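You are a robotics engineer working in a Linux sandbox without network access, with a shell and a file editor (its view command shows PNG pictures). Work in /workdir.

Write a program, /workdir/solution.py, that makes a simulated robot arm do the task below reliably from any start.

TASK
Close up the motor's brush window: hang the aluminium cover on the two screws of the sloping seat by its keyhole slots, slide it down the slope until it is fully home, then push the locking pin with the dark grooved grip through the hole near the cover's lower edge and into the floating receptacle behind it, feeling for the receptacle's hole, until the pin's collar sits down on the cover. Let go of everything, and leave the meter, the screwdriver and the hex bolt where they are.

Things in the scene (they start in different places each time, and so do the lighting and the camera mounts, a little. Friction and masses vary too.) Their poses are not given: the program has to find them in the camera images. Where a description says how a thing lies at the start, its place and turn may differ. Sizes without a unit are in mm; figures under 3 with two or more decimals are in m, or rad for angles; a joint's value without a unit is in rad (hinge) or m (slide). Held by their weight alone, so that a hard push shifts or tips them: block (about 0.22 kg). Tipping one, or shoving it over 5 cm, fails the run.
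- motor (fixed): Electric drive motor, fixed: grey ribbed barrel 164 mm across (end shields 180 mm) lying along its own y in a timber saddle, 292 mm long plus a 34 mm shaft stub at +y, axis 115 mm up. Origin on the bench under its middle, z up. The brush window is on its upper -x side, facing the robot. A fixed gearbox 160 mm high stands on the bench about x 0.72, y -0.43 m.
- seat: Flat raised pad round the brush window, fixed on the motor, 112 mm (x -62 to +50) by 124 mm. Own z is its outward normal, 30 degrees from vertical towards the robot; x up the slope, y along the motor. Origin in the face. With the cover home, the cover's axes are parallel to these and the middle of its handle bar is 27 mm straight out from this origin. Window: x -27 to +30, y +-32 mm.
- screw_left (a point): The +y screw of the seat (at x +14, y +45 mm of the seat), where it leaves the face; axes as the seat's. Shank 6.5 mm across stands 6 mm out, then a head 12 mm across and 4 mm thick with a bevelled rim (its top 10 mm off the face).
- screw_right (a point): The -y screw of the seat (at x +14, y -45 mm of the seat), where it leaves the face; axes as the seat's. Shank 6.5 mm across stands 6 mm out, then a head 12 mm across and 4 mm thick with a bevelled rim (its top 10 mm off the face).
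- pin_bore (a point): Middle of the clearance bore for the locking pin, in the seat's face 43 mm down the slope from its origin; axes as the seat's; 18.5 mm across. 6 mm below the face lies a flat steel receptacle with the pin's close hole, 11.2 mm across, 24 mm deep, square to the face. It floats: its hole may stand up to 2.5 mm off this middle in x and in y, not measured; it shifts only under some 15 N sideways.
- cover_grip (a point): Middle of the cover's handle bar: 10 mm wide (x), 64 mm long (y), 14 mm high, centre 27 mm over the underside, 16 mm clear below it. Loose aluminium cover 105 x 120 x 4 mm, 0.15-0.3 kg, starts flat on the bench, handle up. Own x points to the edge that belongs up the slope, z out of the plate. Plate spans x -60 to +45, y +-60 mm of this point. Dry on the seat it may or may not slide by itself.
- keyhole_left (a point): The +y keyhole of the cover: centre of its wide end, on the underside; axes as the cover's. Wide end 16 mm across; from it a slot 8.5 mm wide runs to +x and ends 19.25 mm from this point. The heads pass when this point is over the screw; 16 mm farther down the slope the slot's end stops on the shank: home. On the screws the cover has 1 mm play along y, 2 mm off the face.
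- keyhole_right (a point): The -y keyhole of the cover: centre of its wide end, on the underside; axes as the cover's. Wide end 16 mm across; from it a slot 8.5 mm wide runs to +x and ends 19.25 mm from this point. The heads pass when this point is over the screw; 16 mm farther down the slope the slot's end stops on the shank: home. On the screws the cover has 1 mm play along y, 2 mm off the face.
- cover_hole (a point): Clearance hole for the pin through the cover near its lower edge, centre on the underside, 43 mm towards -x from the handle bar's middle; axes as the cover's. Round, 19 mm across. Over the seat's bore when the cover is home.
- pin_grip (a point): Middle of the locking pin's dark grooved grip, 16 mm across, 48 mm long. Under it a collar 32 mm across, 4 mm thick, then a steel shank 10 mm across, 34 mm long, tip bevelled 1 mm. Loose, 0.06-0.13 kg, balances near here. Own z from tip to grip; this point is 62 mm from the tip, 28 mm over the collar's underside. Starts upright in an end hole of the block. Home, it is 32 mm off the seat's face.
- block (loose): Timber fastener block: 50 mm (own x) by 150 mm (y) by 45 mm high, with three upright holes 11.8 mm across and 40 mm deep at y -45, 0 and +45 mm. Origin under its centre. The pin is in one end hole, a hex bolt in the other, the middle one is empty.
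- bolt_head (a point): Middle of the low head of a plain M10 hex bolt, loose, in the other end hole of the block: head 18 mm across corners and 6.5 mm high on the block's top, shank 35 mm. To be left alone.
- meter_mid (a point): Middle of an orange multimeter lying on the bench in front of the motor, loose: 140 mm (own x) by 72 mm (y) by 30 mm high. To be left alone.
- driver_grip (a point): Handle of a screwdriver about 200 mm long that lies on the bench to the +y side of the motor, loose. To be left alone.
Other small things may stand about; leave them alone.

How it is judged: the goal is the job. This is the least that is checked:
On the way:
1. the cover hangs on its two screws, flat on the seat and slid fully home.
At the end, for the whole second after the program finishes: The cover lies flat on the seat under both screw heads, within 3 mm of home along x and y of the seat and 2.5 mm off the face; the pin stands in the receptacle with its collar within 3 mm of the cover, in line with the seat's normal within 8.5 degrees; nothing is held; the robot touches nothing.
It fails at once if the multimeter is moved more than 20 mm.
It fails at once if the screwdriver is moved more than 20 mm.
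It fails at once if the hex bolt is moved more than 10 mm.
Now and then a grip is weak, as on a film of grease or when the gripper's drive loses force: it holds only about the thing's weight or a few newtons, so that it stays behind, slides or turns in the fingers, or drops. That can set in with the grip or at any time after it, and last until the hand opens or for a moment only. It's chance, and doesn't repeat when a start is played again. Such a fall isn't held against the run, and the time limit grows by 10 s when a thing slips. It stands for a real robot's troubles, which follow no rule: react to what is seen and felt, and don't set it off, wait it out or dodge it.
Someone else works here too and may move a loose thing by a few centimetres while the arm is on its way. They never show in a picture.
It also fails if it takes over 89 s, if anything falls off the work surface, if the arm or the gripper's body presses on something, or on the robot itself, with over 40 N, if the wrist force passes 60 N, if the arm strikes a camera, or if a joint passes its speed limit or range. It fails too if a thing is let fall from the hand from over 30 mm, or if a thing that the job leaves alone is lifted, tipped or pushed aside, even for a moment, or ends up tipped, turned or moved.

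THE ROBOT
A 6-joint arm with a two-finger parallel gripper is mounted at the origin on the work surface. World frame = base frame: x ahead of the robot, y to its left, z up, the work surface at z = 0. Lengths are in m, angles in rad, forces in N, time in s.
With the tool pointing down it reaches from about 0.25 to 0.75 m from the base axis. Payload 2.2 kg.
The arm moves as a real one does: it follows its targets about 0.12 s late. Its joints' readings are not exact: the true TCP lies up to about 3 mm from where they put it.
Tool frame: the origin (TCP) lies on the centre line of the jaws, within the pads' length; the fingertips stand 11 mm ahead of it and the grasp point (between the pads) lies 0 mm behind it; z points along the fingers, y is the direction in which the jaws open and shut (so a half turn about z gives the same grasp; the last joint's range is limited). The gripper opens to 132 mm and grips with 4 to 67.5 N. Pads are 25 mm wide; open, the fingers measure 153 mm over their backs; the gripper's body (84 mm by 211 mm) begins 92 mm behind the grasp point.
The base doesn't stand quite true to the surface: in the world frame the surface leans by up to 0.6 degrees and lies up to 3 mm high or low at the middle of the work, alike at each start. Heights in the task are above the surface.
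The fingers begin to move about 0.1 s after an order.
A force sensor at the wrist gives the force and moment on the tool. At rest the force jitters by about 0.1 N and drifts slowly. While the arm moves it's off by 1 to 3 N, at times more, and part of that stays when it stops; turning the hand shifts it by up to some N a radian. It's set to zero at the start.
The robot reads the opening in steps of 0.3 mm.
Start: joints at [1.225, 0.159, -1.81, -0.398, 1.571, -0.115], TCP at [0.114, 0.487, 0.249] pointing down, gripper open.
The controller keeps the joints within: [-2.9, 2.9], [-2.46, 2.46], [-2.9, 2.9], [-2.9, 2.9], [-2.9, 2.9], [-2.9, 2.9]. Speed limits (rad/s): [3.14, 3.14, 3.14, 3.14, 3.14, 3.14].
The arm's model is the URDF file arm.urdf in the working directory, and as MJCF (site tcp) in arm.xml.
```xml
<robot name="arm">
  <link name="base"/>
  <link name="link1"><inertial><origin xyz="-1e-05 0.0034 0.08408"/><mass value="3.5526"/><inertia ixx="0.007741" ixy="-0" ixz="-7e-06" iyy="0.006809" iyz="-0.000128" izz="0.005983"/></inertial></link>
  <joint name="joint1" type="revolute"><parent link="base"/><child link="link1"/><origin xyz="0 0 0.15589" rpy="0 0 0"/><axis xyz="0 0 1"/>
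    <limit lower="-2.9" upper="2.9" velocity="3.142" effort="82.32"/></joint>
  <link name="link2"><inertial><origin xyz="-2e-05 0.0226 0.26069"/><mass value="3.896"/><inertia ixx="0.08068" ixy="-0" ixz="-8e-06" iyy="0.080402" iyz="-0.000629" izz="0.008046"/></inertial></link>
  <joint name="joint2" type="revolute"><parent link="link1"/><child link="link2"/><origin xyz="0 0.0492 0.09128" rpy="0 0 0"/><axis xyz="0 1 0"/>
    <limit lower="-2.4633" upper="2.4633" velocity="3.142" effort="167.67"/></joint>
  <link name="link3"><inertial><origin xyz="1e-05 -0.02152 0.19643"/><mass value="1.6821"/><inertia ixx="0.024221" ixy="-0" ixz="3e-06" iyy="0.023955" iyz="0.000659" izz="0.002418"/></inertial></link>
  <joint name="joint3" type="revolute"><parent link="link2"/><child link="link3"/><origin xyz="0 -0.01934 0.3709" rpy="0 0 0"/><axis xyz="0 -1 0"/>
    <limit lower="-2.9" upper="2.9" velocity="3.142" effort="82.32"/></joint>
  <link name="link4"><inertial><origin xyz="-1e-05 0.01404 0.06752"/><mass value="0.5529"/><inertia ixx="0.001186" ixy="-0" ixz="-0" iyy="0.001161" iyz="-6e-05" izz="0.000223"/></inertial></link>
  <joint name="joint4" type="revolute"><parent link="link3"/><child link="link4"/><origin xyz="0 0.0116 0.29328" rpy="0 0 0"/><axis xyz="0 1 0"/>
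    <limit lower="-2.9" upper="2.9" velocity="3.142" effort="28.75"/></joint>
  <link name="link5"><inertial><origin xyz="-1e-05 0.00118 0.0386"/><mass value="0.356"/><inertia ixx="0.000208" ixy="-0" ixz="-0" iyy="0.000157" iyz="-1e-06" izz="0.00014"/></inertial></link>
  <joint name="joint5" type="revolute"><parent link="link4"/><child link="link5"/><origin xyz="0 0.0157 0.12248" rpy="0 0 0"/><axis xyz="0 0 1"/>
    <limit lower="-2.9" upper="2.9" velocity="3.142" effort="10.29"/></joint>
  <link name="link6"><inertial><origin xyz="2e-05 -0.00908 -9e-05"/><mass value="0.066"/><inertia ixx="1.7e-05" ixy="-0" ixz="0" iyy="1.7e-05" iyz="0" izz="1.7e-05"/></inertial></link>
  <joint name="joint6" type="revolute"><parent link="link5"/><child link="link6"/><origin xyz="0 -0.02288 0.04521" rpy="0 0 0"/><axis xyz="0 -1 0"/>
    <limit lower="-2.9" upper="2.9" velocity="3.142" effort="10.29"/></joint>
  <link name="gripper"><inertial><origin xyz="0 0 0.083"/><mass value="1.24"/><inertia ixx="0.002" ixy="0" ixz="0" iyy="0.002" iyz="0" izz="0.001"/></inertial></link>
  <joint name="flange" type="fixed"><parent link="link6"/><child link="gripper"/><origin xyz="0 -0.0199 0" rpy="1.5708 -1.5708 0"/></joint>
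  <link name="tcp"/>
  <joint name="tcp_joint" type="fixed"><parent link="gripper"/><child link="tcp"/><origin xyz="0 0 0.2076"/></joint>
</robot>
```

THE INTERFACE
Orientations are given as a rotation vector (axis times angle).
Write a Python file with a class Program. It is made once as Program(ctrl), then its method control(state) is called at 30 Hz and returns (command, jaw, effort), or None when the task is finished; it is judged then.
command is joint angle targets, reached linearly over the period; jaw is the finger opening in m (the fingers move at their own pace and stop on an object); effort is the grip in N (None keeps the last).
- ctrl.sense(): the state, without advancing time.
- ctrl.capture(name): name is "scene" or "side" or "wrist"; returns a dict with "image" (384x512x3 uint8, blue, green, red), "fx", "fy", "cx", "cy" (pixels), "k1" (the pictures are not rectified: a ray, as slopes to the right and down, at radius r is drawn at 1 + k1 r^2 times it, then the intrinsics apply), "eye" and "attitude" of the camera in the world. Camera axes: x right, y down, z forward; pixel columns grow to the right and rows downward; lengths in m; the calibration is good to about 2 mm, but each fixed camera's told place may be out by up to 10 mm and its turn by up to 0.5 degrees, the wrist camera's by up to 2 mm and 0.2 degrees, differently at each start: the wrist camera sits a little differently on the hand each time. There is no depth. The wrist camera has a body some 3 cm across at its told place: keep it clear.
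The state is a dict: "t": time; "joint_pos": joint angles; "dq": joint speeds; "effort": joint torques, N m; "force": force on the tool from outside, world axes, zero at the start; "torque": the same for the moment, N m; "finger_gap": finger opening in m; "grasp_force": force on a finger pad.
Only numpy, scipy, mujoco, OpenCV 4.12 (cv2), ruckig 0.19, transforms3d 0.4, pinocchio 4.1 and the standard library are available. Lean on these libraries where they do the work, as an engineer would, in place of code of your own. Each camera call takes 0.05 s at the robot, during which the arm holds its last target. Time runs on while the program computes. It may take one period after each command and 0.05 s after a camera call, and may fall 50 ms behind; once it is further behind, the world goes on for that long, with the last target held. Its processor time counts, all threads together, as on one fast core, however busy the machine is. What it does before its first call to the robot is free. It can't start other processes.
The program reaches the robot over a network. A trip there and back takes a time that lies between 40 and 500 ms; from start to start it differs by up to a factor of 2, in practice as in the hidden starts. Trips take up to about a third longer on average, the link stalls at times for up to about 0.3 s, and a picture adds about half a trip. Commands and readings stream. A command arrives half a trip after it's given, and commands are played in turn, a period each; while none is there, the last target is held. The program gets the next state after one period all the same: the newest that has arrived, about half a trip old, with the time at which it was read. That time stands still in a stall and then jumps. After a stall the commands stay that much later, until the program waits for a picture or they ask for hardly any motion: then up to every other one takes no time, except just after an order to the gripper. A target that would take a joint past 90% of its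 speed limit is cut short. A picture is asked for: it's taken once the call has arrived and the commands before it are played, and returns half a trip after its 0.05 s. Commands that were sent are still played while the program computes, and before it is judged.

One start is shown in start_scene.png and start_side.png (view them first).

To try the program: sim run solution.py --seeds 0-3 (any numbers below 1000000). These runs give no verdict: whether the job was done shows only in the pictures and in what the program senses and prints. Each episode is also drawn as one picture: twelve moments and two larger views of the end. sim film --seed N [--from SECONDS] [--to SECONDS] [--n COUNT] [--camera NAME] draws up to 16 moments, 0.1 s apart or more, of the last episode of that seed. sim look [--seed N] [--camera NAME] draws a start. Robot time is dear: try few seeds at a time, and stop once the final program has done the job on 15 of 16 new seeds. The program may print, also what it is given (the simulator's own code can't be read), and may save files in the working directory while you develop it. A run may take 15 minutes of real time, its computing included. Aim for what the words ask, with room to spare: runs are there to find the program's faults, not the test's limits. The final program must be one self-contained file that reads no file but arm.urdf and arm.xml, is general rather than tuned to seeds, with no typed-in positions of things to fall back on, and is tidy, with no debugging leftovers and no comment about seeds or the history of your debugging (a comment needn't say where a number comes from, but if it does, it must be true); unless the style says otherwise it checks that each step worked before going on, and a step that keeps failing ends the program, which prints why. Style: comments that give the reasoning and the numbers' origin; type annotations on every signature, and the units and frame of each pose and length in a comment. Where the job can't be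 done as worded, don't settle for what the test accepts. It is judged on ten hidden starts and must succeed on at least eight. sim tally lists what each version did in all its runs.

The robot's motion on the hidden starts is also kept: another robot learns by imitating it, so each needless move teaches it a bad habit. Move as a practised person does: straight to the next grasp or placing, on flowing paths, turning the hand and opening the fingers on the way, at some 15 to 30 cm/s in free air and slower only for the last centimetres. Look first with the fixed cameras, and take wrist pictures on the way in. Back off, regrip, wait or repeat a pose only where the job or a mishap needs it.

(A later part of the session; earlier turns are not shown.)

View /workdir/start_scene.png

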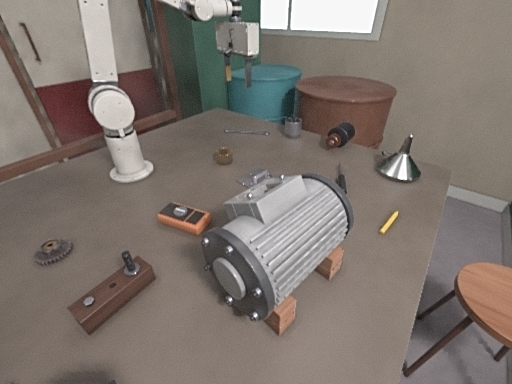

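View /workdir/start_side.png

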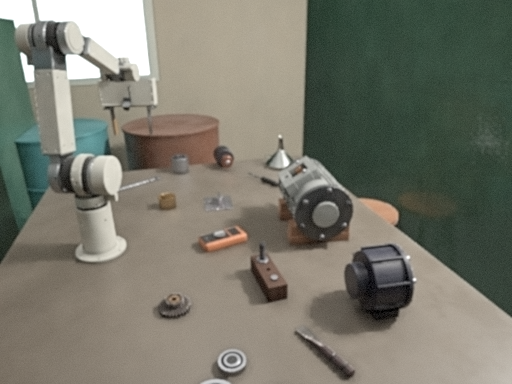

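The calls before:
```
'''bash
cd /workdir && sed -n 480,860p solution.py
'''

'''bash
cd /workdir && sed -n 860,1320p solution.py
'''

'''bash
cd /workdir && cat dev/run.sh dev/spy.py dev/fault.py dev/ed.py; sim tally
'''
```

```text
    spots = grid(span(9 * MM, 0.5 * MM), span(9 * MM, 0.5 * MM))  # in the receptacle's face

    def at_depth(depth: float) -> Array:
        return eye[:2] + (spots - eye[:2]) * (eye[2] + depth) / (eye[2] + 6 * MM)

    spots = spots[np.linalg.norm(at_depth(0), axis=1) < 8 * MM]  # clear of the bore's own rim
    points = apply(seat, BORE + np.c_[spots, np.full(len(spots), -6 * MM)])
    if not view.shows(points).all():
        return np.zeros(2), 0.0
    dark = -np.log(sample(view.image, *view.project(points).T[:, None])[0].mean(1) + 20)
    offsets = grid(span(3.25 * MM, 0.25 * MM), span(3.25 * MM, 0.25 * MM))
    rim, floor = (np.linalg.norm(at_depth(depth * MM) - offsets[:, None], axis=2) for depth in (6, 30))
    black = np.clip(0.5 + (5.6 * MM - np.maximum(rim, floor)) / (1.5 * MM), 0, 1)  # with the lens's blur
    black -= black.mean(1, keepdims=True)
    dark -= dark.mean()
    match = black @ dark / (np.linalg.norm(black, axis=1) * np.linalg.norm(dark) + 1e-9)
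    return offsets[match.argmax()], float(match.max())


# --------------------------------------------------------------------------------------- motion

FAST = 0.28  # m/s in free air
TURN_RADIUS = 0.18  # m of run that a radian of turn counts as: 1.6 rad/s at most, half the limit
FORCE_STOP = 15.0  # N; well over the sensor's 3 N error in motion plus the cover's weight
GRIP = 28.0  # N; ten times the cover's weight, and light enough to let a jammed part slide or turn
LAG = 0.35  # s; the longest a reading usually trails its command: the arm's 0.12 s and the link's trip


class Kinematics:
    """The arm's model. Joint angles in rad; poses are the tool's."""

    def __init__(self) -> None:
        self.model = mujoco.MjModel.from_xml_path("arm.xml")
        self.data = mujoco.MjData(self.model)

    def forward(self, joints: Array) -> Array:
        self.data.qpos[:] = joints
        mujoco.mj_kinematics(self.model, self.data)
        tool = np.eye(4)
        tool[:3, :3], tool[:3, 3] = self.data.site_xmat[0].reshape(3, 3), self.data.site_xpos[0]
        return tool

    def inverse(self, tool: Array, joints: Array) -> Array:
        """Joint angles for `tool`, by damped least squares from `joints`."""
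        jacobian = np.zeros((6, 6))
        for _ in range(60):
            now = self.forward(joints)
            error = np.r_[tool[:3, 3] - now[:3, 3], turn_of(tool @ inv(now))]
            if np.abs(error).max() < 1e-6:
                joints = np.r_[joints[:5], (joints[5] + np.pi) % (2 * np.pi) - np.pi]
                if np.all(np.abs(joints) < self.model.jnt_range[:, 1] - 0.03):
                    return joints
                break
            mujoco.mj_comPos(self.model, self.data)
            mujoco.mj_jacSite(self.model, self.data, jacobian[:3], jacobian[3:], 0)
            step = np.linalg.solve(jacobian.T @ jacobian + 1e-5 * np.eye(6), jacobian.T @ error)
            joints = joints + step * min(1.0, 0.3 / np.abs(step).max())
        raise Mishap(f"the arm cannot reach {np.round(tool[:3, 3], 3)} with the hand turned as needed")


def progress(length: float, speed: float, start_speed: float, end_speed: float) -> Array:
    """Distance (m) covered after each period on a jerk-limited run; speeds in m/s."""
    job, trajectory = ruckig.InputParameter(1), ruckig.Trajectory(1)
    job.current_position, job.current_velocity = [0.0], [start_speed]
    job.target_position, job.target_velocity = [length], [end_speed]
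    job.max_velocity, job.max_acceleration, job.max_jerk = [speed], [0.9], [4.0]
    ruckig.Ruckig(1).calculate(job, trajectory)
    count = max(1, int(np.ceil(trajectory.duration / PERIOD)))
    return np.array([trajectory.at_time(trajectory.duration * (i + 1) / count)[0][0] for i in range(count)])


def give(force: Array) -> Array:
    """Velocity (m/s) that yields to a force (N): none within the sensor's error, then gently."""
    return np.clip((force - np.clip(force, -2.5, 2.5)) * 0.5 * MM, -3 * MM, 3 * MM)


class Robot:
    """The arm, the hand and the wrist's senses. Methods that take time yield one command a period."""

    def __init__(self, ctrl: Any) -> None:
        self.ctrl, self.kin = ctrl, Kinematics()
        self.state = ctrl.sense()
        self.joints = np.array(self.state["joint_pos"])  # the last target
        self.previous = self.joints  # the target before that
        self.head_start = np.zeros(6)  # rad added to the target; see `ease`
        self.jaw = float(self.state["finger_gap"])
        self.stalled = False  # whether the latest readings are the same as those before
        self.forces = [np.zeros(3)]  # the last few readings (N, world)
        self.zero = np.zeros(3)  # what the sensor reads (N, world) with nothing touched
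        self.least_gap = 0.0  # m; while a part is held, a smaller opening means it is gone
        self.last_had = self.tool[:3, 3]  # m, world: where the part in question was last seen or held
        self.mount = inv(self.tool) @ View(ctrl.capture("wrist")).pose  # wrist camera, tool frame

    def update(self, state: dict[str, Any]) -> None:
        self.stalled, self.state = state["t"] == self.state["t"], state
        self.forces = [*self.forces[-3:], np.array(state["force"])]

    @property
    def target(self) -> Array:
        """The tool's commanded pose."""
        return self.kin.forward(self.joints)

    @property
    def tool(self) -> Array:
        """The tool's pose by the latest readings."""
        return self.kin.forward(self.state["joint_pos"])

    @property
    def force(self) -> Array:
        """Contact force on the tool (N, world)."""
        return np.mean(self.forces[-2:], axis=0) - self.zero

    @property
    def holding(self) -> bool:
        return self.least_gap > 0

    def tare(self) -> None:
        self.zero = np.mean(self.forces, axis=0)

    def strain(self, tool: Array) -> float:
        """How far (rad) the joints must turn to reach `tool`; infinite if the arm can't, or would be cramped."""
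        try:
            joints = self.kin.inverse(tool, self.joints)
        except Mishap:
            return np.inf
        # The links from the forearm's end on must clear the bench's clutter and the arm's own column.
        wrist = self.kin.data.xpos[4:7]
        if wrist[:, 2].min() < 0.09 or np.hypot(wrist[:, 0], wrist[:, 1]).min() < 0.16:
            return np.inf
        return float(np.linalg.norm(joints - self.joints))

    def step(self, tool: Array | None = None) -> Steps:
        """One period, towards `tool` if given."""
        self.previous = self.joints
        if tool is not None:
            self.joints = self.kin.inverse(tool, self.joints)
        yield self.joints + self.head_start, self.jaw, GRIP
        self.head_start = 0.88 * self.head_start
        if self.state["finger_gap"] < self.least_gap:
            self.least_gap, self.last_had = 0.0, self.tool[:3, 3]
            stride = self.joints - self.previous
            for part in np.linspace(1, 0, 9)[1:]:  # brake smoothly
                self.joints = self.joints + part * stride
                yield from self.step()
            raise Mishap("it slipped out of the fingers")

    def wait(self, seconds: float) -> Steps:
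        for _ in range(round(seconds / PERIOD)):
            yield from self.step()

    def path(self, goal: Array, via: Sequence[Array] = (), lead: float = 0.0, tail: float = 0.0) -> Array:
        """Tool poses on a smooth curve from the target to `goal`.

        It backs `lead` (m) straight out along the fingers, bends towards the points `via` (m, world)
        as a Bezier curve, and goes the last `tail` (m) straight in. The hand turns on the bend as it
        would in a joint move, so it never winds the last joint past its limit.
        """
        start = self.target
        controls = np.array([apply(start, (0, 0, -lead)), *via, apply(goal, (0, 0, -tail))])
        bend = BPoly(controls[:, None], (0, 1))(np.linspace(0, 1, 61))
        share = np.r_[0, np.cumsum(np.linalg.norm(np.diff(bend, axis=0), axis=1) + 1e-9)]
        share = (1 - np.cos(np.pi * share / share[-1])) / 2
        swing = self.kin.inverse(goal, self.joints) - self.joints
        poses = np.array([start, *[self.kin.forward(self.joints + part * swing) for part in share], goal])
        poses[1:-1, :3, 3] = bend
        return poses

    def follow(self, poses: Array, speed: float = FAST, end_speed: float = 0.0) -> Steps:
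        """Run along a path at up to `speed` (m/s), and stop if something is in the way."""
        turns = Rotation.from_matrix(poses[:, :3, :3])
        strides = np.hypot(np.linalg.norm(np.diff(poses[:, :3, 3], axis=0), axis=1),
                           TURN_RADIUS * (turns[1:] * turns[:-1].inv()).magnitude())
        run = np.r_[0, np.cumsum(strides + 1e-9)]
        # Carry on at the speed that the target already has along the path.
        heading = poses[np.searchsorted(run, min(2 * MM, run[-1])), :3, 3] - poses[0, :3, 3]
        velocity = (self.target - self.kin.forward(self.previous))[:3, 3] / PERIOD
        start_speed = np.clip(velocity @ heading / (np.linalg.norm(heading) + 1e-9), 0, min(speed, run[-1]))
        marks = np.minimum(progress(run[-1], speed, start_speed, end_speed), run[-1])
        limit = FORCE_STOP + np.linalg.norm(self.force)
        for mark, turn in zip(marks, Slerp(run, turns)(marks).as_rotvec()):
            yield from self.step(pose([np.interp(mark, run, poses[:, i, 3]) for i in range(3)], turn))
            if np.linalg.norm(self.force) > limit:
                yield from self.give_way()
                raise Mishap("the hand met something in its way")

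    def give_way(self) -> Steps:
        """Take the target back to where the arm was stopped, and 3 mm farther with the force."""
        clear = pose(3 * MM * self.force / np.linalg.norm(self.force)) @ self.tool
        start, end = self.joints, self.kin.inverse(clear, self.joints)
        for part in np.linspace(0, 1, 5)[1:]:
            self.joints = start + part * (end - start)
            yield from self.step()
        yield from self.wait(0.3)

    def ease(self, heights: Vector, speeds: Vector) -> Steps:
        """Back straight out along the fingers, at `speeds` (m/s) that go with `heights` (m) gained.

        A joint that reverses sticks until its target is 5 mrad ahead (measured). The slowest would
        start last and swing the hand 3 mm aside, so each is given that much of a head start, which
        fades as its servo takes over. Stops and returns False if the pads' force fails early on.
        """
        start, height, weak = self.target, 0.0, 0
        rates = self.kin.inverse(start @ pose((0, 0, -5 * MM)), self.joints) - self.joints
        self.head_start = 0.005 * np.clip(8 * rates / np.abs(rates).max(), -1, 1)
        while height < heights[-1]:
            height += np.interp(height, heights, speeds) * PERIOD
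            yield from self.step(start @ pose((0, 0, -height)))
            weak = weak + 1 if self.state["grasp_force"] < GRIP / 2 else 0
            if weak * PERIOD > 0.25 and height < 20 * MM:
                return False
        return True

    def nudge(self, frame: Array, velocity: Array) -> Steps:
        """One period at `velocity` (m/s, axes of `frame`), but standing still while the link is stalled."""
        yield from self.step(None if self.stalled else pose(frame[:3, :3] @ velocity * PERIOD) @ self.target)

    def press(self, frame: Array, held: Array, heights: Vector, speeds: Vector, force: float,
              dwell: float) -> Steps:
        """Lower the part (`held`: its pose in the tool frame) along z of `frame` until it is stopped.

        It moves at `speeds` (m/s) that go with its `heights` (m, rising), and yields to side forces.
        Stopped means bearing most of `force` (N) for `dwell` (s). Returns its height (m) then, or
        the first of `heights` if nothing stopped it.
        """
        to_frame, trail, tared = inv(frame), [], False
        while True:
            felt = self.force @ frame[:3, :3]
            place, goal = (to_frame @ self.tool @ held)[:3, 3], (to_frame @ self.target @ held)[:3, 3]
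            height, aim = place[2], goal[2]
            if not tared and height < heights[-1]:  # slow by now, and not touching yet
                if np.linalg.norm(felt) < 6:
                    self.tare()
                    felt = np.zeros(3)
                tared = True
            trail = [*trail, height] if felt[2] > 0.6 * force else []
            count = round(dwell / PERIOD) + 1
            if len(trail) >= count and np.ptp(trail[-count:]) < 0.25 * MM and not self.stalled:
                return height
            if aim < heights[0]:
                return heights[0]
            speed = np.interp(aim, heights, speeds)
            if abs(aim - heights[-2]) < 1.5 * MM:
                # Friction leaves the arm up to 3 mm aside after a fast move, and its servos take that
                # out only while it creeps. So it creeps, if need be, just short of the first contact.
                speed *= np.interp(np.linalg.norm((place - goal)[:2]), (0.6 * MM, 1.4 * MM), (1, 0.3))
            # The arm is as stiff as 13 N/mm, so the target must never get far ahead of it.
            leash = np.clip((aim - height + speed * LAG + 3 * MM) / MM, 0.15, 1)
            speed *= leash * np.clip((force - felt[2]) / (force - 2), 0, 1)
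            yield from self.nudge(frame, np.r_[give(felt[:2]) * tared, -speed])

    def relax(self) -> Steps:
        """Take the target most of the way back to where a contact holds the arm, to ease the force."""
        stride = (self.state["joint_pos"] - self.joints) * 0.4
        for _ in range(2):
            self.joints = self.joints + stride
            yield from self.step()

    def look(self, fingers: bool = True) -> View:
        """A wrist picture, with the hand's body blanked out, and its `fingers` too."""
        self.previous = self.joints  # the target is held meanwhile
        view = View(self.ctrl.capture("wrist"))
        view.tool = view.pose @ inv(self.mount)
        view.clear[BODY_ROW:] = 0
        for hull in finger_hulls(self.ctrl.sense()["finger_gap"]) if fingers else ():
            view.hide(apply(view.tool, hull))
        return view

    def grip(self, width: float) -> Steps:
        """Close on a part that is `width` (m) across."""
        self.jaw, gaps = 0.0, []
        for _ in range(60):
            yield from self.step()
            gaps.append(self.state["finger_gap"])
            if gaps[-1] < width + 2 * MM and np.ptp(gaps[-3:]) < 0.4 * MM:
                break
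        if abs(gaps[-1] - width) > 2 * MM:
            raise Mishap(f"the fingers closed to {gaps[-1] / MM:.1f} mm, not {width / MM:.0f} mm")
        self.least_gap = width - 4 * MM

    def release(self, opening: float) -> Steps:
        """Open to `opening` (m); returns once the fingers are well on their way."""
        if self.holding:
            self.last_had = self.tool[:3, 3]
        self.least_gap, self.jaw = 0.0, opening
        enough = min(self.state["finger_gap"] + 4 * MM, opening - MM)
        for _ in range(45):
            if self.state["finger_gap"] > enough:
                return
            yield from self.step()
        raise Mishap("the fingers do not open")


# ------------------------------------------------------------------------------------------ job

TRIES = 5  # at each half of the job
OPENING = 0.080  # m; fingers this wide still straddle a part that someone has just moved by 3 cm
COVER_HOLD = 24 * MM  # TCP over the cover's underside: pads on all the bar, tips 9 mm off the plate
PIN_HOLD = 29 * MM  # TCP over the collar's underside: at the pin's balance point
PIN_OPENING = 34 * MM  # where room is short; at the seat it leaves 10 mm to the cover's handle
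PIN_GRIP, PIN_SHANK = 15.5 * MM, 10 * MM  # between the pads, which sink a little into the grooves
PIN_LOOK = 70 * MM  # look from this far short of the grasp: the fingertips are 36 mm over the pin's top
KEYHOLE_RUN = 16 * MM  # from where the heads pass to home
# How far a part that rests on the bench may be from where the search puts it: m along, rad about
# x, y, z. Height and lean are the bench's, with the joints' errors.
RESTING = (0.004, 0.004, 0.003, 0.007, 0.007, 0.05)
LEANING = (0.005, 0.005, 0.006, 0.08, 0.08, 0.08)  # the same for one that may be propped up
SURE = 0.55  # share of a model's edges that must be found; true fits mostly give 0.7 to 1
# Where to feel for the receptacle's hole (m from where it was seen). The pin's bevel finds the hole
# from 1.6 mm away, so a triangular lattice of 2.3 mm leaves no gaps.
PROBES = [radius * MM * np.array([np.cos(angle), np.sin(angle)])
          for radius, degrees in ((0, (0,)), (2.3, (90, 270, 210, 150, 30, 330)), (4, (0, 60, 120, 180, 240, 300)))
          for angle in np.radians(degrees)]


def hand_over(height: float, side: int) -> Array:
    """Tool pose in a part's frame: `height` (m) up, jaws along x, the camera on the `side` (+-1) of y."""
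    return np.array([[0, side, 0, 0], [side, 0, 0, 0], [0, 0, -1, height], [0, 0, 0, 1.0]])


def outside(points: Array, low: Vector, high: Vector) -> Array:
    """How far points (m) are outside a box with corners `low` and `high` (mm), at the least."""
    return np.maximum(np.multiply(low, MM) - points, points - np.multiply(high, MM)).max(-1)


class Program:
    """The job, as one generator that `control` advances by a period at a time."""

    def __init__(self, ctrl: Any) -> None:
        cv2.setNumThreads(1)  # every thread's time is charged
        self.ctrl, self.robot = ctrl, Robot(ctrl)
        # Best knowledge so far; `survey` fills the poses in.
        self.seat, self.cover, self.block, self.pin = (np.eye(4) for _ in range(4))
        self.receptacle = np.eye(4)  # on the hole's axis, in the seat's face, with the seat's axes
        self.pin_in_block = True
        self.pin_grasp = np.eye(4)  # tool pose in the pin's frame
        self.held = np.eye(4)  # pose of the part in the hand, tool frame
        self.load = np.zeros((0, 3))  # points (m, the part's frame) that bound it
        self.side = 1  # which side of the cover's and the seat's y the wrist camera is on
        self.free_place = np.eye(4)  # where the cover first lay: free afterwards, and at the bench's height
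        self.bench_known = False
        self.centre_line = 0.0  # tool y (m) at which the wrist camera sees the middle of the jaws
        self.job = self.run()

    def control(self, state: dict[str, Any]) -> Command | None:
        self.robot.update(state)
        return next(self.job, None)

    @property
    def motor(self) -> Array:
        return self.seat @ inv(SEAT_ON_MOTOR)

    def run(self) -> Steps:
        try:
            self.survey()
            yield from self.persist("cover", self.pick_cover, self.hang_cover, self.seek_cover)
            yield from self.persist("pin", self.pick_pin, self.insert_pin, self.seek_pin)
            print("Done: the cover is home and the pin is seated.")
        except Mishap as mishap:
            print(f"Stopped: {mishap}.")

    def persist(self, name: str, pick: Callable[[], Steps], place: Callable[[], Steps],
                seek: Callable[[], Steps]) -> Steps:
        """Pick a part and place it; after a mishap go on from wherever the part then is.

        `seek` finds a part that is not in the hand, and returns True if it is in its place after all.
        """
        reason = ""
        for attempt in range(TRIES):
            if attempt and not self.robot.holding and (yield from seek()):
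                return
            try:
                if not self.robot.holding:
                    yield from pick()
                yield from place()
                return
            except Mishap as mishap:
                reason = str(mishap)
                print(f"{self.robot.state['t']:.1f} s, {name}: {reason}")
        raise Mishap(f"{TRIES} tries with the {name} failed; in the last, {reason}")

    # ---- getting about
```

```text
    # ---- getting about

    def survey(self) -> None:
        """Rough poses of everything, from the fixed cameras."""
        scene, side = View(self.ctrl.capture("scene")), View(self.ctrl.capture("side"))
        motor, score = spot_motor(scene)
        if score < 0.4:  # the motor scores over 0.55
            raise Mishap("the motor is not to be seen")
        self.seat = motor @ SEAT_ON_MOTOR
        for view in (scene, side):
            view.hide(apply(motor, np.vstack([MOTOR_HULL, SADDLE])))
            view.hide(GEARBOX)
        self.cover, _ = spot_cover(side)  # the motor can hide it from the scene camera
        self.block, _ = max(spot_block(scene), spot_block(side), key=lambda found: found[1])
        # With the camera leading, it sees the seat before the cover in the hand hides it.
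        self.side = 1 if apply(inv(motor), self.cover[:3, 3])[1] < 0 else -1
        self.pin, self.pin_grasp = self.standing_pin(self.block), hand_over(PIN_HOLD, self.side)

    def clearances(self, poses: Array) -> Array:
        """For each tool pose, the distances (m) from the hand and its load to each obstacle, motor first."""
        robot = self.robot
        points = [HAND_BODY, *finger_hulls(robot.jaw), robot.mount[:3, 3] + box(*[(-20, 20)] * 3)]
        if robot.holding:
            points.append(apply(self.held, self.load))
        world = np.vstack(points) @ poses[:, :3, :3].transpose(0, 2, 1) + poses[:, None, :3, 3]
        motor = apply(inv(self.motor), world)
        barrel = np.maximum(np.hypot(motor[..., 0], motor[..., 2] - AXIS_HEIGHT) - 92 * MM,
                            np.abs(motor[..., 1]) - 150 * MM)
        return np.stack([
            np.min([barrel, outside(motor, (-15, 0, 100), (15, 182, 130)),  # with the shaft and the saddle
                    outside(np.abs(motor), (0, 70, 0), SADDLE[-1] / MM)], axis=0),
            outside(apply(inv(self.seat), world), (-62, -62, -40), (50, 62, 36)),  # with the cover's handle
            outside(apply(inv(self.block), world), (-25, -75, 0), (25, 75, 100)),  # with the pin
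            outside(world, GEARBOX[0] / MM, GEARBOX[-1] / MM),
            world[..., 2] - 50 * MM,  # the meter and the other low things about the bench
        ], -1).min(1)

    def travel(self, goal: Array, lead: float = 0.0) -> Steps:
        """Back out `lead` (m), then go to `goal` on the flattest arch that keeps 3 cm from everything.

        Near its ends, where it has to be close to something, it need only draw away steadily.
        """
        robot = self.robot
        arches = sorted(grid((0.0, 0.06, 0.12, 0.18, 0.26), (0.05, 0.1, 0.16, 0.24)), key=sum)
        length = np.linalg.norm(goal[:3, 3] - robot.target[:3, 3])
        if length < 0.05:  # only a correction, in the free air over a part
            yield from robot.follow(robot.path(goal))
            return
        for out, into in np.multiply(arches, min(1.0, length / 0.25)):
            if out == 0 and lead:
                continue
            poses = robot.path(goal, [apply(robot.target, (0, 0, -lead - out)), apply(goal, (0, 0, -into))], lead)
            clear = self.clearances(poses)
            away = [np.linalg.norm(poses[:, :3, 3] - poses[end, :3, 3], axis=1)[:, None] for end in (0, -1)]
            need = np.minimum(clear[0] + 0.5 * away[0], clear[-1] + 0.5 * away[1]) - 0.03
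            least = np.minimum(np.minimum(clear[0], clear[-1]), 0.015) - 5 * MM
            if np.all(clear >= np.clip(need, least, 0.03)):
                yield from robot.follow(poses)
                return
        raise Mishap("there is no clear way for the hand")

    def close_in(self, measure: Callable[[View], Array], straight: float) -> Steps:
        """From a look just above a part, go down round it; the last `straight` (m) is straight.

        `measure` gives the grasp from a picture. A second picture, taken while the arm settles,
        shows whether the part was moved meanwhile.
        """
        robot = self.robot
        grasp = measure(robot.look())
        for _ in range(3):
            if self.clearances(grasp[None])[0, 0] < 0:
                raise Mishap("it lies too close to the motor for the hand")
            above = straight + np.linalg.norm((inv(grasp) @ robot.target)[:3, 3]) / 4
            lead = max(0.0, straight + (inv(grasp) @ robot.target)[2, 3])
            yield from robot.follow(robot.path(grasp, [apply(grasp, (0, 0, -above))], lead, straight), 0.13)
            grasp = measure(robot.look())
            error = inv(robot.target) @ grasp
            if np.all(np.abs(error[:3, 3]) < np.array([5, 3, 6]) * MM) and abs(turn_of(error)[2]) < 0.1:
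                return
        raise Mishap("it does not stay where it was seen")

    def take(self, part: Array, grasp: Array, width: float, load: Array) -> Steps:
        """Grip the part at `part` across `width` (m); `grasp` is the tool's pose in the part's frame."""
        yield from self.robot.grip(width)
        # The pads square it up and centre it; along them it stays where it was seen.
        x, _, z = (inv(self.robot.tool) @ part @ grasp)[:3, 3]
        self.held, self.load = pose((x, self.centre_line, z)) @ inv(grasp), load

    def measure_held(self, view: View, edges_at: Callable[[Array], Array], spread: Vector) -> None:
        """Update the held part's pose in the hand from a picture; `spread` is along the tool's axes.

        A weak grip lets it slide or turn between the pads, so if it does not fit well where it was
        gripped, the whole plane of the pads is searched.
        """
        start, axes = view.tool @ self.held, inv(self.held)
        found, share = refine(view, edges_at(start), start, spread, axes)
        if share < 0.65:
            pads = axes @ pose(rotvec=(np.pi / 2, 0, 0))
            loose = (0.004, 0.004, spread[1], spread[3], spread[5], 0.08)
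            for turn in np.radians((0, -12, 12, -24, 24)):
                guess = start @ pads @ pose(rotvec=(0, 0, turn)) @ inv(pads)
                other, other_share = locate(view, edges_at(guess), guess, 0.025, (-4, 4), loose, pads)
                other, other_share = refine(view, edges_at(other), other, loose, pads)
                if other_share > share + 0.15:
                    found, share = other, other_share
                if share >= 0.75:
                    break
        if share < 0.35:  # lower than elsewhere: the pads shade it, and the fingers' gap vouches for it
            raise Mishap("it is not to be made out in the fingers")
        self.held = inv(view.tool) @ found

    def lookouts(self, place: Array) -> list[Array]:
        """Tool poses from which to look for something that fell from over `place` (m, world)."""
        bearing, radius = np.arctan2(place[1], place[0]), np.clip(np.hypot(place[0], place[1]), 0.4, 0.5)
        # High enough to clear the motor. The first is short of the place, so that it has the clear
        # middle of the picture; the others show what the fingers or the motor hide from it.
        return [pose(rotvec=(0, 0, bearing - turn * self.side)) @ pose((radius - back, 0, 0), (0, 0, -bearing))
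                @ hand_over(0.27, self.side) for turn, back in ((0.05, 0.02), (0.35, 0.08), (-0.25, 0.08))]

    def on_bench(self, level: Array) -> Array:
        """A level pose, raised or lowered to the bench."""
        return pose((0, 0, self.free_place[2, 3] - level[2, 3])) @ level

    # ---- the cover

    def measure_cover(self, view: View) -> Array:
        """Find the cover near where it is thought to lie; returns the grasp."""
        cover, share = locate(view, COVER_EDGES, self.cover, 0.055, span(18, 6), RESTING)
        if share < 0.8:  # the fixed camera can't tell its quarter turns apart
            cover, share = max((cover, share), locate(view, COVER_EDGES, self.cover, 0.055, span(180, 6), RESTING),
                               key=lambda found: found[1])
        if share < SURE:
            raise Mishap("the wrist camera does not find it")
        self.cover = cover
        return cover @ hand_over(COVER_HOLD, self.side)

    def pick_cover(self) -> Steps:
        robot = self.robot
        robot.jaw = OPENING
        robot.last_had = self.cover[:3, 3]
        yield from self.travel(self.cover @ hand_over(0.088, self.side))
        yield from self.close_in(self.measure_cover, 0.018)
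        if not self.bench_known:  # after a fall it might lie on something
            self.bench_known, self.free_place = True, pose(self.cover[:3, 3])
        yield from self.take(self.cover, hand_over(COVER_HOLD, self.side), 10 * MM, COVER_PLATE)

    def look_at_seat(self) -> Steps:
        """Carry the cover to just short of the seat; measure it, the seat and the receptacle there."""
        robot = self.robot
        # The camera is then within 3 degrees of the bore's axis, and looks past the cover's edge.
        eye = pose((-33 * MM, -20 * MM * self.side, 0)) @ hand_over(0.1, self.side)
        yield from self.travel(self.seat @ eye @ pose((*-robot.mount[:2, 3], 0)), lead=0.015)
        view = robot.look()
        self.measure_held(view, lambda _: COVER_EDGES, (0.003, 0.002, 0.002, 0.004, 0.006, 0.01))
        self.centre_line = apply(self.held, (0, 0, COVER_HOLD))[1]
        view.hide(apply(view.tool @ self.held, COVER_PLATE))
        upright = pose(rotvec=turn_of(inv(SEAT_ON_MOTOR)))  # the motor's axes, in the seat's frame
        guess = self.on_bench(self.motor) @ SEAT_ON_MOTOR
        seat, share = locate(view, SEAT_EDGES, guess, 0.035, span(6, 3), RESTING, upright)
        if share < SURE:
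            raise Mishap("the wrist camera does not find the seat")
        offset, match = find_receptacle(view, seat)
        self.seat = seat
        self.receptacle = seat @ pose(BORE + (*offset, 0) if match > 0.5 else BORE)

    def hang_cover(self) -> Steps:
        robot = self.robot
        yield from self.look_at_seat()
        goal = self.seat @ pose((KEYHOLE_RUN, 0, 22 * MM)) @ inv(self.held)
        yield from robot.follow(robot.path(goal, [apply(goal, (0, 0, -0.04))]), end_speed=0.03)
        # Slow where it could meet the screw heads (10 mm up) and the face. It goes on to 14 mm below
        # that, for a weak grip lets the fingers slide down until their tips push on the plate.
        height = yield from robot.press(self.seat, self.held, np.array([-14, 3, 6, 13, 20]) * MM,
                                        np.array([9, 9, 13, 13, 22]) * MM, force=6.0, dwell=0.0)
        if height > 5.5 * MM:
            raise Mishap(f"it landed on the screw heads, {height / MM:.0f} mm off the face")
        landed = robot.tool
        yield from robot.relax()
        try:
            yield from self.slide_home()
            yield from robot.relax()
            view = robot.look()
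            self.measure_held(view, lambda _: COVER_EDGES, (0.002, 0.001, 0.002, 0.006, 0.01, 0.01))
            self.check_home(view.tool @ self.held)
        except Mishap:
            if robot.holding:  # back from under the heads, or it could not be lifted off
                yield from robot.follow(robot.path(landed), 0.015)
                yield from robot.wait(0.3)
            raise
        yield from robot.release(OPENING)

    def slide_home(self) -> Steps:
        """Slide the cover down the slope, lightly pressed on, until the slots' ends stop it."""
        robot, to_seat = self.robot, inv(self.seat)
        trail = [(to_seat @ robot.tool)[0, 3]]
        for _ in range(round(5 / PERIOD)):
            felt = robot.force @ self.seat[:3, :3]
            if not robot.stalled:
                trail.append((to_seat @ robot.tool)[0, 3])
            run = trail[0] - trail[-1]
            # The heads leave 2 mm of play in where the slide starts, and the arm gives a little more.
            if run > KEYHOLE_RUN - 4 * MM and felt[0] > 6 and np.ptp(trail[-4:]) < 0.5 * MM:
                return
            if run > KEYHOLE_RUN + 6 * MM:
                raise Mishap("no screws stopped its slide")
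            speed = np.interp(run, (5 * MM, 12 * MM), (18 * MM, 8 * MM)) * np.clip((22 - felt[0]) / 14, 0, 1)
            lift = np.clip((felt[2] - 5) * 0.5 * MM, -4 * MM, 5 * MM)
            yield from robot.nudge(self.seat, np.array([-speed, give(felt[1]), lift]))
        raise Mishap(f"it stuck after sliding {(trail[0] - trail[-1]) / MM:.0f} mm")

    def check_home(self, cover: Array) -> None:
        """Make sure that the cover, seen at `cover`, is home."""
        self.cover, error = cover, inv(self.seat) @ cover
        if np.any(np.abs(error[:3, 3]) > np.array([2.8, 2.8, 6]) * MM) or np.linalg.norm(turn_of(error)) > 0.06:
            raise Mishap(f"it is seen {np.round(error[:3, 3] / MM, 1)} mm from home")

    def seek_cover(self) -> Steps:
        """Find the cover again: where it was, on the seat, or on the bench, perhaps leaning on something."""
        robot = self.robot
        yield from robot.release(OPENING)
        view = robot.look()
        for guess in (self.cover, self.seat @ pose((0, 0, 4 * MM))):
            cover, share = locate(view, COVER_EDGES, guess, 0.055, span(30, 6), LEANING)
            if share > 0.7 and view.shows(apply(cover, COVER_EDGES[:, :3])).mean() > 0.5:
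                self.cover = cover
                return False
        for lookout in self.lookouts(robot.last_had):
            yield from self.travel(lookout, lead=0.02)
            view = robot.look()
            fits = [locate(view, COVER_EDGES, self.seat @ pose((0, 0, 4 * MM)), 0.055, span(30, 6), LEANING)]
            view.hide(apply(self.motor, MOTOR_HULL))
            level, share = locate(view, COVER_EDGES, self.on_bench(spot_cover(view)[0]), 0.035, span(180, 6), RESTING)
            fits.append((level, share))
            # An edge up on the meter or the block tilts it by 15 to 25 degrees.
            for lean, towards in grid((0.2, 0.4), np.arange(8) * np.pi / 4) if share < 0.8 else ():
                tilt = pose((0, 0, 0.06 * np.sin(lean)), lean * np.array([np.cos(towards), np.sin(towards), 0]))
                fits.append(locate(view, COVER_EDGES, level @ tilt, 0.015, span(12, 6), LEANING))
            cover, share = max(fits, key=lambda fit: fit[1])
            if share > 0.6:
                self.cover = cover
                return False
        raise Mishap("the cover is nowhere to be seen lying handle up")

    # ---- the pin

    def standing_pin(self, block: Array) -> Array:
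        """Pose of the pin in the block at `block`, turned like the motor so that the hand need not turn."""
        return block @ PIN_ON_BLOCK @ pose(rotvec=(0, 0, turn_of(inv(block) @ self.motor)[2]))

    def fit_standing_pin(self, view: View, guess: Array) -> tuple[Array, Array, float]:
        """Poses of the block, near `guess`, and of the pin in it; and how well the pin agrees.

        The pin helps to find the block, but has 0.9 mm of play in its hole. So the block alone then
        gives the distance, and the pin alone its place.
        """
        edges = np.vstack([BLOCK_TOP, moved(PIN_ON_BLOCK, pin_edges(view, guess @ PIN_ON_BLOCK))])
        block, _ = locate(view, edges, self.on_bench(guess), 0.055, span(24, 6), RESTING, PIN_ON_BLOCK)
        block, _ = locate(view, BLOCK_TOP, self.on_bench(block), 0.0, (0,), (0.004, 0.004, 0.0015, *RESTING[3:]))
        pin = self.standing_pin(block)
        return block, *refine(view, pin_edges(view, pin), pin, (0.002, 0.002, 0.0003, 0.002, 0.002, 0.001))

    def measure_pin(self, view: View) -> Array:
        """Find the pin near where it is thought to be; returns the grasp."""
        if self.pin_in_block:
            block, pin, share = self.fit_standing_pin(view, self.block)
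            if share < SURE:  # perhaps it is in the other end
                block, pin, share = self.fit_standing_pin(view, self.block @ HALF_TURN)
        else:
            block, level = self.block, pose(rotvec=turn_of(inv(self.pin)))
            pin, _ = locate(view, pin_edges(view, self.pin), self.pin, 0.03, span(24, 6), RESTING, level)
            pin, share = refine(view, pin_edges(view, pin), pin, (0.003, 0.003, 0.0015, 0.03, 0.03, 0.05), level)
        if share < SURE:
            raise Mishap("the wrist camera does not find it")
        self.block, self.pin = block, pin
        return pin @ self.pin_grasp @ pose((0, -self.centre_line, 0))

    def grip_pin(self) -> Steps:
        robot = self.robot
        robot.jaw, robot.last_had = OPENING if self.pin_in_block else PIN_OPENING, self.pin[:3, 3]
        yield from self.travel(self.pin @ self.pin_grasp @ pose((0, 0, -PIN_LOOK)), lead=0.025)
        yield from self.close_in(self.measure_pin, 0.036)
        yield from self.take(self.pin, self.pin_grasp, PIN_GRIP if self.pin_grasp[2, 3] > 0 else PIN_SHANK, PIN_POINTS)

    def pick_pin(self) -> Steps:
        robot = self.robot
        if not self.pin_in_block and self.pin[2, 3] < 0.04:  # it lies on the bench
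            yield from self.plan_lying_pin()
        yield from self.grip_pin()
        down = robot.target
        # Gently until the 34 mm shank is out, so as not to drag the block and its bolt.
        for _ in range(TRIES):
            if (yield from robot.ease(np.array([0, 3, 12, 36]) * MM, np.array([10, 14, 45, 90]) * MM)):
                return
            print(f"{robot.state['t']:.1f} s, pin: the pads' force fell away; gripping it afresh")
            yield from robot.follow(robot.path(down), 0.04)
            yield from robot.wait(0.2)
            yield from robot.release(0.024)
            yield from robot.grip(PIN_GRIP)
        raise Mishap("the grip on it stays weak")

    def insert_pin(self) -> Steps:
        robot = self.robot
        # The tip waits 34 mm over the cover: as far as the pin can have slid without dropping.
        above = self.receptacle @ pose((0, 0, 72 * MM))
        # With the jaws along the slope the hand clears the handle, whichever way round it is.
        self.held = min((self.held, self.held @ HALF_TURN),
                        key=lambda held: robot.strain(above @ inv(held)))
        yield from self.travel(above @ inv(self.held), lead=0.03 if self.pin_in_block else 0.0)
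        self.pin_in_block = False
        view = robot.look(fingers=False)  # the pin shows between them
        self.measure_held(view, lambda pin: pin_edges(view, pin, True), (0.001, 0.0004, 0.0015, 0.003, 0.006, 0.001))
        for offset in PROBES:
            if (yield from self.probe(offset)):
                break
        else:
            raise Mishap("the receptacle's hole was not to be felt")
        yield from robot.relax()
        yield from robot.release(PIN_OPENING)
        yield from robot.follow(robot.path(robot.target @ pose((0, 0, -0.065))), 0.2)
        self.pin, share, home = self.fit_pin_at_seat(robot.look())
        if not home or share < 0.4:  # it was felt to seat, and the collar is hard to tell from the cover
            raise Mishap("it is not seen seated after letting go")

    def probe(self, offset: Array) -> Steps:
        """Try the pin `offset` (m, seat x and y) from where the hole was seen; True once it is home."""
        robot, spot = self.robot, self.receptacle @ pose((*offset, 0))
        height = (inv(spot) @ robot.target @ self.held)[2, 3]
        goal = spot @ pose((0, 0, min(height - MM, 42 * MM))) @ inv(self.held)
        yield from robot.follow(robot.path(goal), 0.1, end_speed=0.02 if height > 50 * MM else 0.0)
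        # Slow where the tip may meet the receptacle (28 mm) and the collar the cover (4 mm). It goes
        # on below that, for a weak grip lets the fingers slide down until their tips push the collar.
        height = yield from robot.press(spot, self.held, np.array([-16, 7, 11, 22, 25, 32, 39]) * MM,
                                        np.array([6, 6, 24, 24, 7, 7, 20]) * MM, force=13.0, dwell=0.2)
        if height < 9 * MM:
            return True
        on_face = abs(height - 28 * MM) < 4 * MM
        clear = pose(spot[:3, 2] * (6 * MM if on_face else 35 * MM)) @ robot.tool
        yield from robot.relax()
        yield from robot.follow(robot.path(clear), 0.025)
        if not on_face:
            raise Mishap(f"it was stopped {height / MM - 4:.0f} mm short, so it has moved in the fingers")
        return False

    def fit_pin_at_seat(self, view: View) -> tuple[Array, float, bool]:
        """The pose of the pin in the bore that fits a picture best, the agreement, and if that is home."""
        def best(guesses: list[Array], spread: Vector) -> tuple[Array, float]:
            return max((locate(view, pin_edges(view, guess), guess, 0.0, (0,), spread) for guess in guesses),
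                       key=lambda fit: fit[1])

        # Let go, it sags 5 or 6 degrees downhill in its hole (measured), pivoting near its tip.
        home = self.receptacle @ pose((0, 0, 4 * MM))
        sagging = home @ pose((0, 0, -30 * MM), (0, -np.radians(5.5), 0)) @ pose((0, 0, 30 * MM))
        pin, share = best([home, sagging], (0.002, 0.002, 0.001, 0.03, 0.03, 0.001))
        # From the wrist's angle, each 3 mm that it stood proud would show as 1 mm along y.
        if abs((inv(home) @ pin)[1, 3]) > 3 * MM:
            share = 0.0
        if share < 0.6:
            # Stuck part of the way in, or leaning downhill in the bore with its tip on the receptacle.
            guesses = [sagging @ pose((0, 0, height * MM)) for height in (10, 20)]
            for lean, towards in grid((0.2, 0.4, 0.6), np.radians(span(40, 20))):
                tilt = lean * np.array([np.sin(towards), -np.cos(towards), 0])
                guesses.append(self.seat @ pose(BORE - (0, 0, 3 * MM), tilt) @ pose((0, 0, 33 * MM)))
            other, other_share = best(guesses, (0.002, 0.002, 0.002, 0.1, 0.1, 0.001))
            if other_share > share + 0.15:
                return other, other_share, False
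        return pin, share, True

    def seek_pin(self) -> Steps:
        """Find the pin again: in the block, at the seat, or lying on the bench. True if it is home."""
        robot = self.robot
        yield from robot.release(PIN_OPENING)
        if np.linalg.norm(robot.last_had - self.receptacle[:3, 3]) < 0.12:
            yield from self.travel(self.receptacle @ hand_over(0.11, self.side), lead=0.03)
            pin, share, home = self.fit_pin_at_seat(robot.look())
            if share > SURE:
                self.pin, self.pin_in_block, self.pin_grasp = pin, False, hand_over(PIN_HOLD, self.side)
                return home
        elif self.pin_in_block and np.linalg.norm((robot.last_had - self.pin[:3, 3])[:2]) < 0.06:
            robot.jaw = OPENING
            yield from self.travel(self.pin @ self.pin_grasp @ pose((0, 0, -PIN_LOOK)))
            if self.fit_standing_pin(robot.look(), self.block)[2] > SURE:
                return False
        robot.jaw = OPENING
        for lookout in self.lookouts(robot.last_had):
            yield from self.travel(lookout, lead=0.02)
            view = robot.look()
            view.hide(apply(self.motor, MOTOR_HULL))
            pin = self.on_bench(np.eye(4)) @ spot_fallen_pin(view)
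            pin, share = refine(view, pin_edges(view, pin), pin, RESTING, pose(rotvec=turn_of(inv(pin))))
            if share > SURE:
                self.pin, self.pin_in_block = pin, False
                return False
        raise Mishap("the pin is nowhere to be seen")

    def lying_grasp(self, pin: Array, ways: Sequence[tuple[float, float]]) -> Array | None:
        """Tool pose (pin frame) for a pin lying at `pin`: the first of the `ways` that is free, if any.

        A way is a place on the pin's axis (mm) and the hand's lean towards the grip's end (degrees).
        """
        for along, degrees in ways:
            lean = np.radians(degrees)
            # The TCP goes over the axis by as much as keeps the fingertips' corners 3 mm off the bench.
            corner = (11 * np.cos(lean) + 12.5 * abs(np.sin(lean)) + 3) * MM
            raised = max(0.0, corner - apply(PIN_LYING, (0, 0, along * MM))[2])
            slant = pose((0, raised, along * MM), (lean - turn_of(PIN_LYING)[0], 0, 0))
            options = [slant @ hand_over(0, side) for side in (1, -1)]
            for grasp in sorted(options, key=lambda option: self.robot.strain(pin @ option)):
                room = self.clearances((pin @ grasp)[None])[0, :-1].min()
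                if room > 5 * MM and self.robot.strain(pin @ grasp) < np.inf:
                    return grasp
        return None

    def plan_lying_pin(self) -> Steps:
        """Choose a grasp from which the lying pin can be inserted, first moving the pin if there is none.

        That takes a hand that leans well towards the grip's end: at 45 degrees its body is still
        5 cm over the bench, and later clears the seat by as much.
        """
        robot, slanting = self.robot, ((33, 45), (33, 37))
        robot.jaw = PIN_OPENING
        grasp = self.lying_grasp(self.pin, slanting)
        if grasp is None:
            grasp = self.lying_grasp(self.pin, ((24, 0), (-20, 0), (-20, -25), (-20, -45)))
            if grasp is None:
                raise Mishap("it lies where the hand cannot get at it")
            self.pin_grasp = grasp
            yield from self.grip_pin()
            yield from robot.ease(np.array([0, 10]) * MM, np.array([15, 60]) * MM)
            # Lay it where the cover lay, which is known to be free, turned the handiest way.
            places = [self.free_place @ pose(rotvec=(0, 0, turn)) @ PIN_LYING for turn in np.arange(12) * np.pi / 6]
            places = [place for place in places if self.lying_grasp(place, slanting[:1]) is not None]
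            if not places:
                raise Mishap("there is no room to lay it down")
            self.pin = min(places, key=lambda place: robot.strain(place @ inv(self.held)))
            yield from self.travel(pose((0, 0, 15 * MM)) @ self.pin @ inv(self.held), lead=0.02)
            yield from robot.press(pose(self.pin[:3, 3]), self.held, np.array([-4, 6, 12]) * MM,
                                   np.array([10, 12, 20]) * MM, force=4.0, dwell=0.0)
            yield from robot.release(PIN_OPENING)
            grasp = self.lying_grasp(self.pin, slanting)
            if grasp is None:
                raise Mishap("it lies where the hand cannot get at it")
        self.pin_grasp = grasp
```

```text
#!/bin/bash
# usage: run.sh seeds [extra dev patch]
cd /workdir
cat solution.py $2 dev/logger.py > dev_run.py
sim run dev_run.py --seeds $1 > /tmp/o.txt 2>&1
python3 - <<'P'
import re,os
t=open('/tmp/o.txt').read()
for s,f in re.findall(r'seed (\d+): (?:(?!seed \d+:).)*?log (/workdir/data/r\d+.pkl)',t,re.S): os.rename(f,'data/L%s.pkl'%s)
print(re.sub(r'(?m)^\s*(log /work.*|printed:)\n|\(forces smoothed[^)]*\)','',t))
P

# ---- dev only: trace the fits and phases
_T=lambda p:'%.1f'%p.robot.state['t']
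def _wrap(name,post):
    f=getattr(Program,name)
    def g(self,*a,**k):
        r=f(self,*a,**k)
        if hasattr(r,'send'):
            def h():
                x=yield from r
                post(self,x);return x
            return h()
        post(self,r);return r
    setattr(Program,name,g)
_S=[]
_loc=locate;_ref=refine
def refine(*a,**k):
    r=_ref(*a,**k);_S.append(r[1]);return r
def locate(*a,**k):
    n=len(_S);r=_loc(*a,**k);del _S[n:];_S.append(r[1]);return r
def _q():
    s=' '.join('%.2f'%x for x in _S);_S.clear();return '['+s+']'
_f=lambda v:' '.join('%.1f'%x for x in v)
_fr=find_receptacle
def find_receptacle(*a):
    r=_fr(*a);_L.append('rec %s m%.2f'%(_f(r[0]*1e3),r[1]));return r
_L=[]
_pr=Robot.press
def _press(self,frame,held,*a,**k):
    h=yield from _pr(self,frame,held,*a,**k);_L.append('@%.1f press h%.1f xy %s F %s'%(self.state['t'],h*1e3,_f((inv(frame)@self.tool@held)[:2,3]*1e3),_f(self.force@frame[:3,:3])));return h
Robot.press=_press
_wrap('measure_cover',lambda s,r:_L.append('@%s cover %s %s'%(_T(s),_f(s.cover[:3,3]*1e3),_q())))
_wrap('measure_pin',lambda s,r:_L.append('@%s pin %s %s'%(_T(s),_f(s.pin[:3,3]*1e3),_q())))
_wrap('measure_held',lambda s,r:_L.append('held %s t%.1f %s'%(_f(s.held[:3,3]*1e3),np.degrees(s.held[0,2]),_q())))
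_wrap('look_at_seat',lambda s,r:_L.append('@%s seat z%.1f %s'%(_T(s),s.seat[2,3]*1e3,_q())))
_wrap('slide_home',lambda s,r:_L.append('@%s slid %s F %s'%(_T(s),_f((inv(s.seat)@s.robot.tool@s.held)[:3,3]*1e3),_f(s.robot.force@s.seat[:3,:3]))))
_wrap('check_home',lambda s,r:_L.append('home %s'%_f((inv(s.seat)@s.cover)[:3,3]*1e3)))
_wrap('fit_pin_at_seat',lambda s,r:_L.append('final %s %s lean %s %s'%(r[2],_f((inv(s.receptacle)@r[0])[:3,3]*1e3),_f(np.degrees(turn_of(inv(s.receptacle)@r[0])[:2])),_q())))
_wrap('run',lambda s,r:print(' | '.join(_L),_q()))
# ---- dev only: inject faults. FAULT=(what, delay after grip [s]) or ('bias', dx, dy)
import json
_F=json.load(open('/workdir/dev/fault.json'))
if _F[0]=='bias':
    _fr2=find_receptacle
    def find_receptacle(*a):
        r=_fr2(*a);return r[0]+np.array(_F[1:])*1e-3,r[1]
else:
    _ct=Program.control
    def _control(s,st):
        r=_ct(s,st)
        if r is None: return r
        mine=s.robot.holding and (s.load is PIN_POINTS)==(_F[0]=='pin') and len(s.load)
        if mine and not hasattr(s,'_t0'): s._t0=st['t']
        if hasattr(s,'_t0') and 0<st['t']-s._t0-_F[1]<.3: return r[0],.03 if _F[0]=='pin' else .02,r[2]
        return r
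    Program.control=_control
class Ed:
    def __init__(s,p='/workdir/solution.py'): s.p=p;s.t=open(p).read()
    def rep(s,a,b):
        assert s.t.count(a)==1,(s.t.count(a),a)
        s.t=s.t.replace(a,b)
    def span(s,a,b,new):
        i=s.t.index(a);j=s.t.index(b,i);s.t=s.t[:i]+new+s.t[j:]
    def save(s): open(s.p,'w').write(s.t)
version 1, dev/grab.py: 6 runs, on seeds 0-5; peak wrist force 0 N, highest fall 0 mm, largest shift of a thing to be left alone 0 mm
version 2, dev/grab.py: 18 runs, on seeds 6-23; peak wrist force 0 N, highest fall 0 mm, largest shift of a thing to be left alone 0 mm
version 3, dev/survey.py: 3 runs, on seeds 0-1,8; peak wrist force 3 N, highest fall 0 mm, largest shift of a thing to be left alone 0 mm
version 4, dev_run.py: 2 runs, on seeds 2,5; peak wrist force 33 N, highest fall 0 mm, largest shift of a thing to be left alone 7 mm
version 5, dev_run.py: 3 runs, on seeds 3,6,9; peak wrist force 26 N, highest fall 0 mm, largest shift of a thing to be left alone 2 mm
version 6, dev_run.py: 4 runs, on seeds 3,6,9-10; peak wrist force 25 N, highest fall 0 mm, largest shift of a thing to be left alone 3 mm
version 7, dev_run.py: 6 runs, on seeds 11-16; peak wrist force 28 N, highest fall 0 mm, largest shift of a thing to be left alone 3 mm
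version 8, dev_run.py: 3 runs, on seeds 17-19; peak wrist force 25 N, highest fall 122 mm, largest shift of a thing to be left alone 3 mm
The program as it stands hasn't run.
```

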